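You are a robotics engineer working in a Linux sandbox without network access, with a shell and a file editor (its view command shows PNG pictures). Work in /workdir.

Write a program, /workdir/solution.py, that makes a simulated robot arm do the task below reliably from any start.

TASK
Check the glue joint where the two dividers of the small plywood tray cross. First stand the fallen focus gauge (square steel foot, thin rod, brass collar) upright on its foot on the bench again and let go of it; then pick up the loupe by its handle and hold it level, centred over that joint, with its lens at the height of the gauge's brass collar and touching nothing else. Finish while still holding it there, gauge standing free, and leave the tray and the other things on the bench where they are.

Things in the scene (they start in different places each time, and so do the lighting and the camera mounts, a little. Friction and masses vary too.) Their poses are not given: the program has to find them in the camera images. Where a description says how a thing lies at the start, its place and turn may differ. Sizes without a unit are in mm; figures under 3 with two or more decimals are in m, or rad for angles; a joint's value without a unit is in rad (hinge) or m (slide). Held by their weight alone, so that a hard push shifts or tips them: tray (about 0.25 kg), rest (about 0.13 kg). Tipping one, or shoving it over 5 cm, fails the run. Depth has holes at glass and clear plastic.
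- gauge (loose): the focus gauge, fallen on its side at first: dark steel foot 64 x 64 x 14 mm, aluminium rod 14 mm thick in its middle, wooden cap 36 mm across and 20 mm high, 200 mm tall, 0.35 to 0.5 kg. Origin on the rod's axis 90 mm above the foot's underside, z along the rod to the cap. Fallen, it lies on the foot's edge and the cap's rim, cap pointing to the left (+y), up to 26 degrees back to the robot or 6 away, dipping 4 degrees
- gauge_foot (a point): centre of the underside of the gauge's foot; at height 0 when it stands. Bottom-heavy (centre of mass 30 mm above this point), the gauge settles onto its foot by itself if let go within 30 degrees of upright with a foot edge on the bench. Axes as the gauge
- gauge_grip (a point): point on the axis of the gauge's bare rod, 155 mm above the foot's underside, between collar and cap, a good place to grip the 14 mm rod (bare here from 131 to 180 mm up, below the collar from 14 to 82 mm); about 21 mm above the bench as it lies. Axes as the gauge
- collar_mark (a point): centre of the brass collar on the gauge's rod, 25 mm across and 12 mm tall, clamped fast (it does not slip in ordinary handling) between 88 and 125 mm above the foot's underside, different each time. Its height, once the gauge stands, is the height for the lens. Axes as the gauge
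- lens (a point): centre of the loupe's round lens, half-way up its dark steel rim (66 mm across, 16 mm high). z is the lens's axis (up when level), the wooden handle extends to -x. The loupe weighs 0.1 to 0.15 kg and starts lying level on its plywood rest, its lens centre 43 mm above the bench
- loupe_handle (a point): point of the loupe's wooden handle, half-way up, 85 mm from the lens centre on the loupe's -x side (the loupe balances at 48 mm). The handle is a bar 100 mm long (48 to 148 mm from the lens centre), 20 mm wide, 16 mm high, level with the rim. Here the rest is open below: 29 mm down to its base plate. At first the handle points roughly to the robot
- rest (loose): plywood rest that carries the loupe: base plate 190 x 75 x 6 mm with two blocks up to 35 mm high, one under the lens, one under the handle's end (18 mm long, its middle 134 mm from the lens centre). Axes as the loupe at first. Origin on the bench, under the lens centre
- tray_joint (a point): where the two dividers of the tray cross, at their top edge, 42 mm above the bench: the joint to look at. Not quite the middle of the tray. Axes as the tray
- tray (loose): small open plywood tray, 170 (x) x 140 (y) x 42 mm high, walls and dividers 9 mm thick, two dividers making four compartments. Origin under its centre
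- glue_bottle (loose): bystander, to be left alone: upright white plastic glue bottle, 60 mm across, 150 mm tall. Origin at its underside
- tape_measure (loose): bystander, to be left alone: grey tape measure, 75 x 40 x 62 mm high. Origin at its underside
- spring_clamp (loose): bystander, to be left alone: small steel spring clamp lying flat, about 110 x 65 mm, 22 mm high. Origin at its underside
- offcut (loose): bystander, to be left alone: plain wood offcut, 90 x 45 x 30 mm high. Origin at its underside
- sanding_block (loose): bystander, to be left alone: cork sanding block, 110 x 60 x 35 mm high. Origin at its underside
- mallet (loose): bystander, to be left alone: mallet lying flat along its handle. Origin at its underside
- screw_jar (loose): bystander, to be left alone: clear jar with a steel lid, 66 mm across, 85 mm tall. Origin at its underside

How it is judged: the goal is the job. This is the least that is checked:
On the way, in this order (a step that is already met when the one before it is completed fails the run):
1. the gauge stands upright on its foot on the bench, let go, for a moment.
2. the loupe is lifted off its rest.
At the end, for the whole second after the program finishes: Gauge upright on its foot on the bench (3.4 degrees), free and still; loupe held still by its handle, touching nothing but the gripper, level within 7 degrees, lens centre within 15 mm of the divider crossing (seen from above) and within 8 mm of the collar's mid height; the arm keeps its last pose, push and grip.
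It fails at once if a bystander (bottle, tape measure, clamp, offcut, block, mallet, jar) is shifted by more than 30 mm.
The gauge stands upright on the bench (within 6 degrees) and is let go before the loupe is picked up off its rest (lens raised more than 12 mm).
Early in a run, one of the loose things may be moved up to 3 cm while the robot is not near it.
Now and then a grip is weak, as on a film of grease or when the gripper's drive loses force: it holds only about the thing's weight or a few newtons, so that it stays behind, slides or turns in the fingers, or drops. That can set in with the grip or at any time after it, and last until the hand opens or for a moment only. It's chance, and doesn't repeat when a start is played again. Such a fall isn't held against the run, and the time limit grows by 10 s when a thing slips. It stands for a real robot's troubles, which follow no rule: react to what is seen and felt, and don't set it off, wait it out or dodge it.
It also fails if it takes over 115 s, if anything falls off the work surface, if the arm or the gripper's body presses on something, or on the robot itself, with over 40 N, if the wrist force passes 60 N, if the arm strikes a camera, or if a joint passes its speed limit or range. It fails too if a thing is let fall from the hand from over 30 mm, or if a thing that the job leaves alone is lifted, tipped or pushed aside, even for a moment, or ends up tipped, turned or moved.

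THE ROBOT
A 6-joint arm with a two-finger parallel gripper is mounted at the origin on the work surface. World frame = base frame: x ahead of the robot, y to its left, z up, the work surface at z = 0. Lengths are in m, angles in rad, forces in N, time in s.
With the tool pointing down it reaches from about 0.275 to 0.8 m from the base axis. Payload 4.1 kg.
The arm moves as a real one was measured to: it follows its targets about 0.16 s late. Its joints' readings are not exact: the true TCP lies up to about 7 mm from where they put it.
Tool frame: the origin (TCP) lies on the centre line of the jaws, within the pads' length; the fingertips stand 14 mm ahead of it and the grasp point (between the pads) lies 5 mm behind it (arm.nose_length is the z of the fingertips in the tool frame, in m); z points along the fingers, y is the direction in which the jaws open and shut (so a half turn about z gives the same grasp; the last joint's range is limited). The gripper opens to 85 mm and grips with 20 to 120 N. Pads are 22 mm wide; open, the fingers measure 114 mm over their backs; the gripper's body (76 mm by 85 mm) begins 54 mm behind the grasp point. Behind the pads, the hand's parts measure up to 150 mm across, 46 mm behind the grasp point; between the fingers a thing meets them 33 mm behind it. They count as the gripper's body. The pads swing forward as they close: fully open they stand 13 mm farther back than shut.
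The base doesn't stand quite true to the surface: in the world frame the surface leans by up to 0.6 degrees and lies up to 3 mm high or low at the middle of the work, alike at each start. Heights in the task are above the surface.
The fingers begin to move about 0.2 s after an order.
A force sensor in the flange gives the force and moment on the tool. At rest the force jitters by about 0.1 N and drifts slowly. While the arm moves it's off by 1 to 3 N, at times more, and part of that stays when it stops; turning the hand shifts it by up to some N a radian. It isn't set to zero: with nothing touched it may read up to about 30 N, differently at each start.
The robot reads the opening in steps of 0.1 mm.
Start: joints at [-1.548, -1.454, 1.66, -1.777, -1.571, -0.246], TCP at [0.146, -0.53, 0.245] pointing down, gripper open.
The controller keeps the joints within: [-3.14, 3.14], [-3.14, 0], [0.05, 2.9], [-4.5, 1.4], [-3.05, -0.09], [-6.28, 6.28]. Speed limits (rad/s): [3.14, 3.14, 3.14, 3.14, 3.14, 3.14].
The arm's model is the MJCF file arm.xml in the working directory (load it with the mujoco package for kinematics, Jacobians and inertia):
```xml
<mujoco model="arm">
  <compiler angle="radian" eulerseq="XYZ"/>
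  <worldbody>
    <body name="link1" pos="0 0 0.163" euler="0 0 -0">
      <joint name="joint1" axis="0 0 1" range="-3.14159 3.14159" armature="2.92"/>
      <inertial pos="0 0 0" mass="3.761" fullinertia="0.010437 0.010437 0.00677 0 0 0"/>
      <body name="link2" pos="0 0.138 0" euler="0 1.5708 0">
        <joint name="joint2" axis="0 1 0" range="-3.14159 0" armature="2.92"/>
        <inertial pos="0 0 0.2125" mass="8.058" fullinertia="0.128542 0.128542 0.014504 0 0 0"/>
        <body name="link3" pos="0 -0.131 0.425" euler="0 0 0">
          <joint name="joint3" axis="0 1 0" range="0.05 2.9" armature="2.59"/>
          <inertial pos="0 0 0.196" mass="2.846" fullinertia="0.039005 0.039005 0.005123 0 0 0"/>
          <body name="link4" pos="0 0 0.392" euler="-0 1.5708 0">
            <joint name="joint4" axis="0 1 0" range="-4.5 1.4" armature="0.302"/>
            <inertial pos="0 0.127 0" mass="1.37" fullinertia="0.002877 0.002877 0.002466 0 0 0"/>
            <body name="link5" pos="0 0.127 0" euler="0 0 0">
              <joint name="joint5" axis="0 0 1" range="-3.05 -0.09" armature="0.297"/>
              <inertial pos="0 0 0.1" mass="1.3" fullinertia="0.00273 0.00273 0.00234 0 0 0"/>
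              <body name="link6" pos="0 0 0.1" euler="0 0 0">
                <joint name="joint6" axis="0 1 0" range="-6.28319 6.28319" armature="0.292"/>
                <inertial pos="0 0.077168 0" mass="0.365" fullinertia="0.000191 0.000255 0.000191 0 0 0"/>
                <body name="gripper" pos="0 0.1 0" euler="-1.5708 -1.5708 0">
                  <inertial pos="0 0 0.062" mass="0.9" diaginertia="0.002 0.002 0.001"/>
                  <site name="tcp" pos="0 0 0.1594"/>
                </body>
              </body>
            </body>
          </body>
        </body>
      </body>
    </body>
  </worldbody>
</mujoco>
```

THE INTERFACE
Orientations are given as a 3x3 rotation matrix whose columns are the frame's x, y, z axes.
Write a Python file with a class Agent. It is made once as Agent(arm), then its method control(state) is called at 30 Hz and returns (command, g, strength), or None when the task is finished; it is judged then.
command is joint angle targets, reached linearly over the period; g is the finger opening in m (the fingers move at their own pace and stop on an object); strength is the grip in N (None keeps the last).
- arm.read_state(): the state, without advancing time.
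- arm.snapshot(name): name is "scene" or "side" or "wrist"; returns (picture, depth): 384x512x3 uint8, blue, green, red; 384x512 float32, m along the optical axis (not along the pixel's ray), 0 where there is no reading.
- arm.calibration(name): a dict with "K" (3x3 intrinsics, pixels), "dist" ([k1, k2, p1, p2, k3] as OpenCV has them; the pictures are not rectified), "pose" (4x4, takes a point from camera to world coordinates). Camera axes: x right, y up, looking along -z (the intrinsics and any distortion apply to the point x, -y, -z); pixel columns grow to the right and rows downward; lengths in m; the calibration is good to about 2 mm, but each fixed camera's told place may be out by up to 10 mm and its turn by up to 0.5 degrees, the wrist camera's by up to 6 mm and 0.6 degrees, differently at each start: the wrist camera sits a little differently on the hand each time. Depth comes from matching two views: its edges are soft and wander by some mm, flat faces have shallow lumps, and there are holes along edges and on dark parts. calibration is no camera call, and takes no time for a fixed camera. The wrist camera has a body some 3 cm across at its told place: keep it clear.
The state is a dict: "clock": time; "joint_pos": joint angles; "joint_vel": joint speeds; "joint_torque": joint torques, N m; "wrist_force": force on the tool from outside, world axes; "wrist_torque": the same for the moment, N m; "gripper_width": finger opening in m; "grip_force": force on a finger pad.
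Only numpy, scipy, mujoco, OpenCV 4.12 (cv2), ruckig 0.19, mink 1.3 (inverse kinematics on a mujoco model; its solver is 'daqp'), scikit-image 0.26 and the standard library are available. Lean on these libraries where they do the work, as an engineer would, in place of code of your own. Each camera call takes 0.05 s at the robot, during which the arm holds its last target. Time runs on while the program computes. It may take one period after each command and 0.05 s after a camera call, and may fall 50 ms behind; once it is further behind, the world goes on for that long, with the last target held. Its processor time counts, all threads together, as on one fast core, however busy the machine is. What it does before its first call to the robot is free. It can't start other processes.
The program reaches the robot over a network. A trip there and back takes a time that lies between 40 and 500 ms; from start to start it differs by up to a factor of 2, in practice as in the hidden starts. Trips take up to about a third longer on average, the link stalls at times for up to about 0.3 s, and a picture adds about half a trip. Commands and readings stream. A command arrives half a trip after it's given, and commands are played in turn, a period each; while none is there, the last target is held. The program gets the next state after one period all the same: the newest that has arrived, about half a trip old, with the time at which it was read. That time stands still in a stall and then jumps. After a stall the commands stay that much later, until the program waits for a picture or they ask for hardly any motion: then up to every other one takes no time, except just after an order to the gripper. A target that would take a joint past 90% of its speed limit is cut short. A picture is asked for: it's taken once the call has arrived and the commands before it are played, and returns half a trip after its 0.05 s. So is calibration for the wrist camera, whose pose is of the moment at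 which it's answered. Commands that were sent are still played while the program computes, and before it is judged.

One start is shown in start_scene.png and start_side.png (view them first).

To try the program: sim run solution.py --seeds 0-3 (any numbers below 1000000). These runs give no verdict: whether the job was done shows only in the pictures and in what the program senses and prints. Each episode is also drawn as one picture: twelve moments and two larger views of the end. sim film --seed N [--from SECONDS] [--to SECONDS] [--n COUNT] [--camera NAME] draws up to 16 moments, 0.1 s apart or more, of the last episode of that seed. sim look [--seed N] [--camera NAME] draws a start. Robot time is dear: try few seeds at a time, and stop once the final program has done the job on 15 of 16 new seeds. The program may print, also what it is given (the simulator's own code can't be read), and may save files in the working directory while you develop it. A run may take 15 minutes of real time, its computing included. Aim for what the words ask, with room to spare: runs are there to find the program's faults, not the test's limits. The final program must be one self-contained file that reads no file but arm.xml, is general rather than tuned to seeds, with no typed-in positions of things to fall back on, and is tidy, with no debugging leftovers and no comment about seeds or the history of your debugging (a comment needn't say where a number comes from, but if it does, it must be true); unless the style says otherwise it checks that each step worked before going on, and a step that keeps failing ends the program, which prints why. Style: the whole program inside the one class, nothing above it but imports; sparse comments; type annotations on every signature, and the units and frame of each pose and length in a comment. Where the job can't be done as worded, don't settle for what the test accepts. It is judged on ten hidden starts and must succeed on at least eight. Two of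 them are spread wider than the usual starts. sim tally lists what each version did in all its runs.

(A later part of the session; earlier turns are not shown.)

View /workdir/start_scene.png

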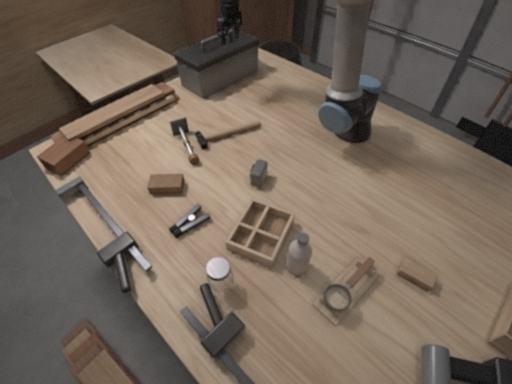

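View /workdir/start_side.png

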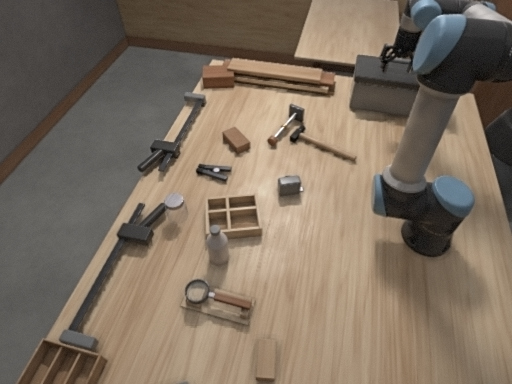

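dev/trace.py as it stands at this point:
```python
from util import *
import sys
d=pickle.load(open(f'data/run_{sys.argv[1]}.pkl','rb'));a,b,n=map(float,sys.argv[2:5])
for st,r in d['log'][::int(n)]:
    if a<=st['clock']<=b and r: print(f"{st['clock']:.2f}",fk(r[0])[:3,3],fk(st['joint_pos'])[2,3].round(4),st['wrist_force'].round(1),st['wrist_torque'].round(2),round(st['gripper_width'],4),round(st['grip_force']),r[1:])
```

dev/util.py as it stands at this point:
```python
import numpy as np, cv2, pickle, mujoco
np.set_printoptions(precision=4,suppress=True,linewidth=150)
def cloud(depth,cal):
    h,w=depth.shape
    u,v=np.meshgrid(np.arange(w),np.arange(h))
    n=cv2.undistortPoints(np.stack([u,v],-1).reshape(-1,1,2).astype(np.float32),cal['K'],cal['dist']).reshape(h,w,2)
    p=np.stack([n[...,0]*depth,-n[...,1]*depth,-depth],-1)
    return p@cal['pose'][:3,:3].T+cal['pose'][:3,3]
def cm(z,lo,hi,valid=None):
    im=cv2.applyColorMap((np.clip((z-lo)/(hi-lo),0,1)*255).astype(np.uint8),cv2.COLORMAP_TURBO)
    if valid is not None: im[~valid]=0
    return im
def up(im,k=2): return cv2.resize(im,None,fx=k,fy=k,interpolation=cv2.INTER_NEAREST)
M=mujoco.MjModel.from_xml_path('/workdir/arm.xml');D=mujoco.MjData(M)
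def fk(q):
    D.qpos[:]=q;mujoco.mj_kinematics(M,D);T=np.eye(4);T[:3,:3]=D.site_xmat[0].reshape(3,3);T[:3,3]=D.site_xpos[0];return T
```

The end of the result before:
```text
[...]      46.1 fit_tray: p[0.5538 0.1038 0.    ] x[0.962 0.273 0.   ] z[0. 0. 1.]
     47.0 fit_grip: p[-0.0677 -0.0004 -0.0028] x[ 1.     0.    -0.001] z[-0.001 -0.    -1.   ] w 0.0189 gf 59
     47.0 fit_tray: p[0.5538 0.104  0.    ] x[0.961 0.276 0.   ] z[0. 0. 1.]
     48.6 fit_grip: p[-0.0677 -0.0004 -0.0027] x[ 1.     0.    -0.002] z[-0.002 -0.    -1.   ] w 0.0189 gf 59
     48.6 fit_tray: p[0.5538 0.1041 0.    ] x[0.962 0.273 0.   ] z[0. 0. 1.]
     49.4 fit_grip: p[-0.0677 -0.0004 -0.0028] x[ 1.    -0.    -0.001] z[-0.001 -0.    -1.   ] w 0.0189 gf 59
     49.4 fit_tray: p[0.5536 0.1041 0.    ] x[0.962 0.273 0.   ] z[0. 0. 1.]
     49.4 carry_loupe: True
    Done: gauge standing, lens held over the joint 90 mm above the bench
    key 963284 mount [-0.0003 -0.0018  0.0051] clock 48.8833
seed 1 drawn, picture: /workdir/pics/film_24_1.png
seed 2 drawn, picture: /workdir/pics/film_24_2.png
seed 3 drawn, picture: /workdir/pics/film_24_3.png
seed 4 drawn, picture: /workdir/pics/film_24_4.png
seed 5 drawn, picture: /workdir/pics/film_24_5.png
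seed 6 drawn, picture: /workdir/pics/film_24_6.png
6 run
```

View /workdir/pics/film_24_6.png

```bash
cd /workdir; python3 dev/trace.py 949771 18.3 23 5; echo; python3 dev/trace.py 963284 16 29.5 9
cat > dev/moved.py <<'E'
# independent check with the fixed cameras: crops around the final lens and the standing gauge
from util import *
import sys
rows=[]
for k in sys.argv[1:]:
    d=pickle.load(open(f'data/run_{k}.pkl','rb'))
    g=[e[2] for e in d['ev'] if e[1]=='_fit_gauge' and e[2] is not None][-1]
    col=[e[2] for e in d['ev'] if e[1]=='_measure_collar'][-1]
    grip=[e[2] for e in d['ev'] if e[1]=='_fit_grip'][-1]
    L=fk(d['log'][-2][1][0])@np.linalg.inv(grip);out=[]
    for n in ('scene','side'):
        im,dep,cal=d['ext'][n];P=cloud(dep,cal);Q=P[(dep>0)&(np.linalg.norm(P[...,:2]-L[:2,3],axis=-1)<.3)]
        A=np.c_[Q[:,:2],np.ones(len(Q))];c=np.zeros(3)
        for t in (.02,.008,.004,.003):
            m=abs(Q[:,2]-A@c)<t;c=np.linalg.lstsq(A[m],Q[m,2],rcond=None)[0]
        h=P[...,2]-P[...,:2]@c[:2]-c[2];loc=(P-L[:3,3])@L[:3,:3]
        m=(dep>0)&(loc[...,0]<-.095)&(loc[...,0]>-.135)&(abs(loc[...,1])<.025)&(abs(loc[...,2])<.025)
        out.append(round((np.percentile(h[m],75)-.008-col)*1e3,1) if m.sum()>15 else None)
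    print(k,'collar',round(col,4),'handle mid - collar (mm)',out)
E
python3 dev/moved.py 946129 931457 949771 972831 974321 963284
```

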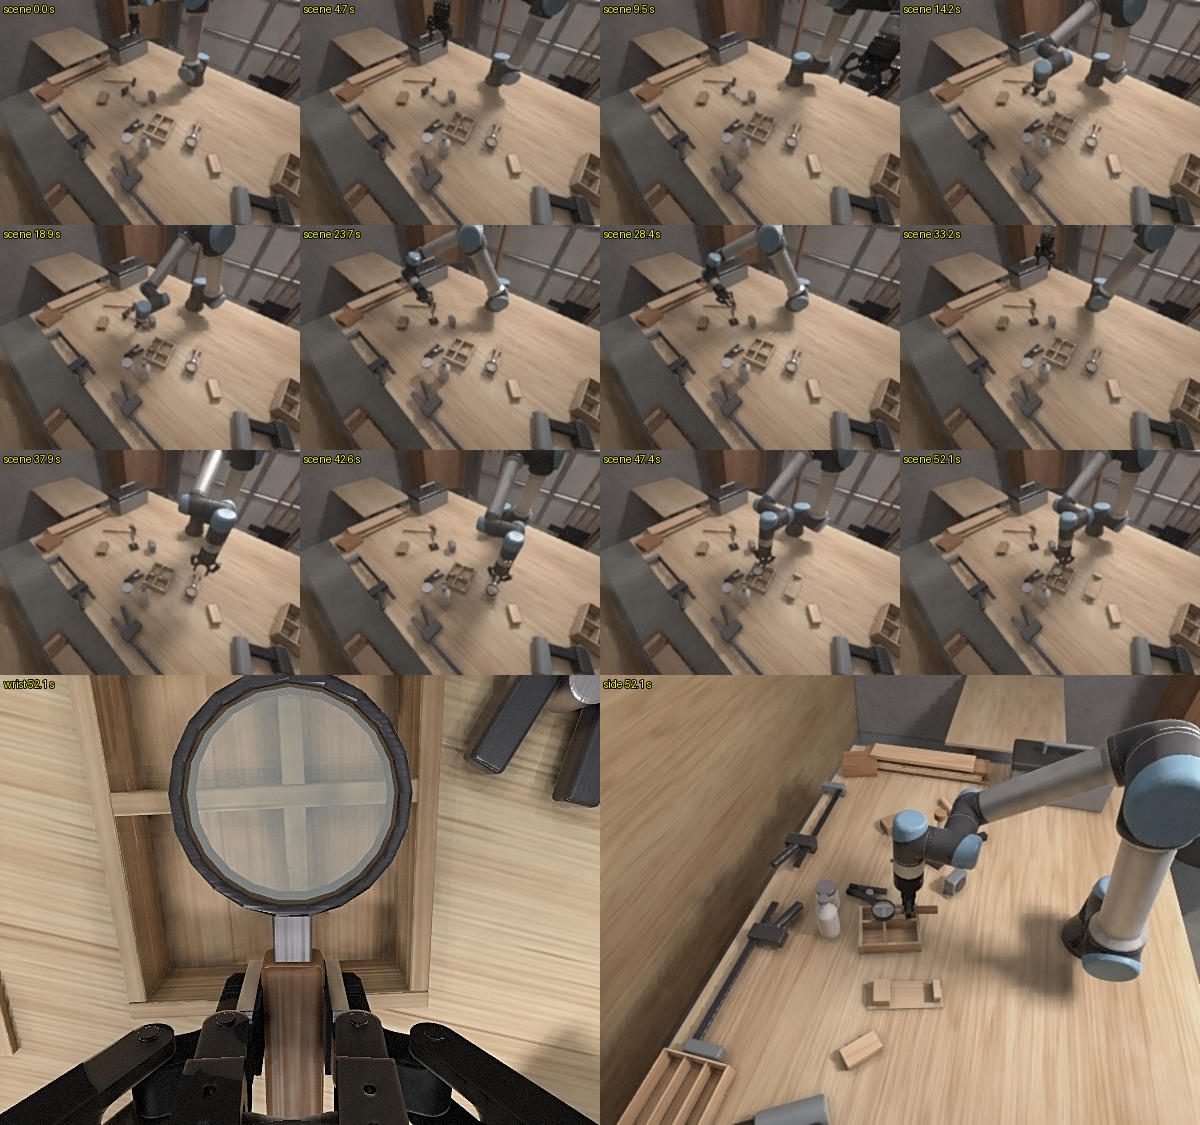

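```text
18.41 [0.5149 0.4216 0.0291] 0.041 [ 5.8 -1.2  0.4] [ 0.91 -0.09  0.08] 0.032 0 (0.032, 40.0)
18.57 [0.5149 0.4215 0.029 ] 0.0364 [ 5.7 -0.2 -0.2] [ 0.9  -0.08  0.07] 0.032 0 (0.0, 20.0)
18.74 [0.5149 0.4215 0.029 ] 0.0321 [ 5.3  0.  -0.3] [ 0.91 -0.06  0.07] 0.032 0 (0.0, 20.0)
18.93 [0.5149 0.4215 0.029 ] 0.0296 [ 5.7 -0.   0.1] [ 0.92 -0.06  0.07] 0.032 0 (0.0, 20.0)
19.07 [0.5149 0.4215 0.029 ] 0.0291 [ 5.8 -0.3 -0.4] [ 0.91 -0.06  0.09] 0.032 0 (0.0, 20.0)
19.26 [0.5149 0.4215 0.029 ] 0.029 [ 5.4 -0.3  0.4] [ 0.87 -0.01  0.04] 0.015 0 (0.0, 100.0)
19.37 [0.5149 0.4215 0.029 ] 0.0291 [ 4.9 -0.2  0.7] [ 0.8   0.07 -0.12] 0.013 24 (0.0, 100.0)
19.59 [0.5149 0.4215 0.029 ] 0.0291 [ 5.2 -0.3  0.9] [ 0.81  0.06 -0.12] 0.013 24 (0.0, 100.0)
19.72 [0.5149 0.4215 0.029 ] 0.0291 [ 5.3 -0.1  1.1] [ 0.8   0.07 -0.13] 0.0127 34 (0.0, 100.0)
19.93 [0.5149 0.4215 0.029 ] 0.0291 [ 5.  -0.1  1.3] [ 0.81  0.07 -0.12] 0.0127 34 (0.0, 100.0)
20.09 [0.5149 0.4215 0.029 ] 0.0291 [ 4.8 -0.1  1.4] [ 0.8   0.06 -0.14] 0.0127 34 (0.0, 100.0)
20.26 [0.5149 0.4215 0.029 ] 0.0291 [ 4.8 -0.3  1.1] [ 0.81  0.07 -0.13] 0.0127 34 (0.0, 100.0)
20.43 [0.5149 0.4215 0.029 ] 0.0291 [ 4.8 -0.1  1. ] [ 0.8   0.07 -0.13] 0.0127 34 (0.0, 100.0)
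20.55 [0.5149 0.4215 0.029 ] 0.0291 [ 4.8 -0.2  1.1] [ 0.79  0.07 -0.11] 0.0127 34 (0.0, 100.0)
20.71 [0.5149 0.4215 0.029 ] 0.0291 [ 5.2 -0.4  1.1] [ 0.8   0.05 -0.13] 0.0127 34 (0.032, 100.0)
20.90 [0.5149 0.4215 0.029 ] 0.0291 [ 4.9 -0.5  0.6] [ 0.8   0.06 -0.12] 0.0127 32 (0.032, 100.0)
21.07 [0.5149 0.4215 0.029 ] 0.0291 [ 4.8 -0.2  1.2] [ 0.8   0.07 -0.12] 0.0127 32 (0.032, 100.0)
21.23 [0.5149 0.4215 0.029 ] 0.0291 [ 5.5 -0.7 -0.2] [ 0.86 -0.02  0.02] 0.0141 1 (0.032, 100.0)
21.43 [0.5149 0.4215 0.029 ] 0.029 [ 5.8 -0.6  0.5] [ 0.91 -0.08  0.07] 0.032 0 (0.0, 20.0)
21.57 [0.5149 0.4215 0.029 ] 0.029 [ 5.5 -0.1  0.3] [ 0.91 -0.08  0.08] 0.032 0 (0.0, 20.0)
21.75 [0.5149 0.4215 0.029 ] 0.029 [ 5.4 -0.3  0.5] [ 0.91 -0.06  0.08] 0.032 0 (0.0, 20.0)
21.93 [0.5149 0.4215 0.029 ] 0.029 [ 5.4 -0.4  0.4] [ 0.9  -0.07  0.07] 0.032 0 (0.0, 20.0)
22.09 [0.5149 0.4215 0.029 ] 0.029 [ 5.4 -0.5  0.1] [ 0.91 -0.07  0.08] 0.015 0 (0.0, 100.0)
22.26 [0.5149 0.4215 0.029 ] 0.0291 [ 5.  -0.4  1. ] [ 0.83  0.05 -0.11] 0.013 24 (0.0, 100.0)
22.43 [0.5149 0.4215 0.029 ] 0.0291 [ 4.8 -0.4  0.7] [ 0.81  0.06 -0.11] 0.013 24 (0.0, 100.0)
22.58 [0.5149 0.4215 0.029 ] 0.0292 [ 4.9 -0.1  2.4] [ 0.7   0.13 -0.15] 0.0107 98 (0.0, 100.0)
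22.74 [0.5149 0.4215 0.029 ] 0.0292 [ 5.1 -0.1  2.7] [ 0.72  0.12 -0.16] 0.0107 98 (0.0, 100.0)
22.92 [0.5149 0.4212 0.031 ] 0.0292 [4.7 0.  2.6] [ 0.7   0.12 -0.16] 0.0107 98 (0.0, 100.0)

16.12 [ 0.4724 -0.1428  0.0386] 0.0523 [-6.8 13.4  1.1] [ 1.04 -0.28 -0.5 ] 0.032 0 (0.032, 40.0)
16.43 [ 0.4694 -0.147   0.0301] 0.045 [-5.8 13.7  0.6] [ 1.03 -0.31 -0.5 ] 0.032 0 (0.032, 40.0)
16.71 [ 0.4686 -0.1481  0.0278] 0.0413 [-5.  13.   0.6] [ 1.   -0.35 -0.49] 0.032 0 (0.032, 40.0)
16.99 [ 0.4686 -0.1481  0.0278] 0.0332 [-6.2 13.5  0. ] [ 1.02 -0.33 -0.51] 0.032 0 (0.0, 20.0)
17.30 [ 0.4686 -0.1481  0.0278] 0.0282 [-6.7 14.3  0.2] [ 1.03 -0.33 -0.52] 0.032 0 (0.0, 20.0)
17.62 [ 0.4686 -0.1481  0.0278] 0.0279 [-7.  15.   1.3] [ 1.   -0.07 -0.7 ] 0.0129 23 (0.0, 100.0)
17.93 [ 0.4686 -0.1481  0.0278] 0.0279 [-6.9 14.8  1.3] [ 1.01 -0.07 -0.69] 0.0129 23 (0.0, 100.0)
18.18 [ 0.4686 -0.1481  0.0278] 0.028 [-5.8 15.5  3.2] [ 0.89 -0.1  -0.69] 0.0102 99 (0.0, 100.0)
18.52 [ 0.4682 -0.1497  0.0393] 0.028 [-5.9 15.6  3.2] [ 0.89 -0.1  -0.69] 0.0102 99 (0.0, 100.0)
18.82 [ 0.4731 -0.145   0.0717] 0.0281 [-6.1 14.2  0.2] [ 1.01 -0.35 -0.55] 0.0102 99 (0.0, 100.0)
19.14 [ 0.4847 -0.1391  0.1063] 0.0453 [-7.2 13.4 -1.7] [ 0.94 -0.49 -0.41] 0.0102 98 (0.0, 100.0)
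19.41 [ 0.493  -0.1443  0.1387] 0.0715 [-6.1 13.5 -0.1] [ 0.58 -0.45 -0.44] 0.0102 98 (0.0, 100.0)
19.73 [ 0.4922 -0.1607  0.1615] 0.1073 [-5.1 14.7  0.2] [-0.01 -0.59 -0.37] 0.0101 98 (0.0, 100.0)
20.03 [ 0.4823 -0.1997  0.1671] 0.1398 [-5.1 15.8 -0.5] [-0.52 -0.71 -0.39] 0.0101 98 (0.0, 100.0)
20.33 [ 0.4719 -0.2244  0.1639] 0.1611 [-5.8 16.  -1.3] [-1.56 -0.35 -0.27] 0.0101 98 (0.0, 100.0)
20.62 [ 0.4705 -0.227   0.1633] 0.1665 [-4.7 15.3  0.3] [-2.04 -0.09 -0.26] 0.0101 98 (0.0, 100.0)
20.93 [ 0.4705 -0.227   0.1633] 0.1643 [-5.2 13.6  0.3] [-2.67  0.28 -0.13] 0.0101 98 (0.0, 100.0)
21.23 [ 0.4705 -0.227   0.1633] 0.1629 [-4.6 13.7  0.3] [-2.71  0.35 -0.12] 0.0101 98 (0.0, 100.0)
21.52 [ 0.4705 -0.227   0.1632] 0.163 [-4.5 13.9  1. ] [-2.7   0.36 -0.15] 0.0101 98 (0.0, 100.0)
21.82 [ 0.4705 -0.227   0.1626] 0.163 [-4.6 13.5  0.4] [-2.69  0.36 -0.15] 0.0101 98 (0.0, 100.0)
22.11 [ 0.4705 -0.227   0.1618] 0.1628 [-4.9 14.   0.3] [-2.69  0.37 -0.14] 0.0101 98 (0.0, 100.0)
22.43 [ 0.4705 -0.227   0.161 ] 0.1621 [-5.  13.7  0.4] [-2.69  0.36 -0.14] 0.0101 98 (0.0, 100.0)
22.72 [ 0.4705 -0.227   0.1603] 0.1614 [-5.5 14.4 -0.1] [-2.72  0.35 -0.13] 0.0101 98 (0.0, 100.0)
23.04 [ 0.4706 -0.227   0.1595] 0.1606 [-5.1 13.8  0.6] [-2.7   0.37 -0.12] 0.0101 98 (0.0, 100.0)
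23.31 [ 0.4706 -0.227   0.1588] 0.1599 [-5.6 13.4  0.4] [-2.68  0.37 -0.11] 0.0101 98 (0.0, 100.0)
23.62 [ 0.4706 -0.227   0.158 ] 0.1591 [-5.4 13.4  0.3] [-2.68  0.37 -0.1 ] 0.0101 98 (0.0, 100.0)
23.90 [ 0.4706 -0.227   0.1573] 0.1584 [-5.1 13.2  0.4] [-2.7   0.34 -0.11] 0.0101 98 (0.0, 100.0)
24.23 [ 0.4706 -0.227   0.1565] 0.1576 [-5.  13.3  0.4] [-2.69  0.36 -0.12] 0.0101 98 (0.0, 100.0)
24.52 [ 0.4706 -0.227   0.1558] 0.1569 [-4.9 12.9  0.4] [-2.7   0.36 -0.13] 0.0101 98 (0.0, 100.0)
24.82 [ 0.4706 -0.227   0.155 ] 0.1561 [-5.2 12.9  0.8] [-2.66  0.37 -0.12] 0.0101 98 (0.0, 100.0)
25.12 [ 0.4706 -0.227   0.1543] 0.1554 [-4.7 13.   1.2] [-2.67  0.37 -0.11] 0.0101 98 (0.0, 100.0)
25.43 [ 0.4706 -0.227   0.1535] 0.1546 [-4.8 13.7  1.2] [-2.67  0.38 -0.14] 0.0101 98 (0.0, 100.0)
25.73 [ 0.4706 -0.227   0.1528] 0.1539 [-4.9 13.8  1.1] [-2.68  0.37 -0.13] 0.0101 98 (0.0, 100.0)
26.01 [ 0.4706 -0.227   0.152 ] 0.1531 [-4.9 13.7  0.8] [-2.69  0.38 -0.13] 0.0101 98 (0.0, 100.0)
26.33 [ 0.4706 -0.227   0.1513] 0.1524 [-4.7 13.5  0.6] [-2.67  0.37 -0.13] 0.0101 98 (0.0, 100.0)
26.62 [ 0.4706 -0.227   0.1505] 0.1517 [-5.3 13.8  0.6] [-2.68  0.37 -0.13] 0.0101 98 (0.0, 100.0)
26.92 [ 0.4705 -0.227   0.1499] 0.1512 [-5.  14.8  7.2] [-0.95  0.19 -0.05] 0.0101 98 (0.0, 100.0)
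27.23 [ 0.4706 -0.227   0.1504] 0.151 [-5.3 15.8 16.7] [ 1.42 -0.04  0.05] 0.0101 98 (0.0, 100.0)
27.51 [ 0.4706 -0.227   0.1512] 0.1509 [-5.5 16.5 20.1] [ 2.33 -0.08  0.09] 0.0101 98 (0.0, 100.0)
27.83 [ 0.4706 -0.227   0.1513] 0.1511 [-5.9 15.2 13.1] [0.42 0.11 0.06] 0.0101 98 (0.06, 100.0)
28.13 [ 0.4706 -0.227   0.1513] 0.1513 [-5.5 14.4  6. ] [-1.33  0.26 -0.02] 0.0101 98 (0.06, 100.0)
28.42 [ 0.4706 -0.227   0.1513] 0.1513 [-5.  13.4  5.7] [-1.48  0.24 -0.13] 0.0271 0 (0.06, 100.0)
28.73 [ 0.4706 -0.227   0.1513] 0.1513 [-5.  13.2  5.3] [-1.48  0.24 -0.14] 0.06 0 (0.06, 100.0)
29.02 [ 0.4704 -0.2284  0.1518] 0.1513 [-5.  13.6  5.8] [-1.47  0.21 -0.13] 0.06 0 (0.06, 100.0)
29.32 [ 0.4666 -0.2635  0.1644] 0.1513 [-4.7 13.4  5.6] [-1.47  0.22 -0.12] 0.06 0 (0.06, 100.0)
946129 collar 0.0938 handle mid - collar (mm) [None, np.float64(-1.8)]
931457 collar 0.1238 handle mid - collar (mm) [np.float64(0.1), np.float64(-5.3)]
949771 collar 0.0988 handle mid - collar (mm) [np.float64(-2.8), np.float64(-3.6)]
972831 collar 0.1243 handle mid - collar (mm) [None, np.float64(-0.9)]
974321 collar 0.1028 handle mid - collar (mm) [np.float64(-1.3), np.float64(0.1)]
963284 collar 0.09 handle mid - collar (mm) [None, np.float64(-0.9)]
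```

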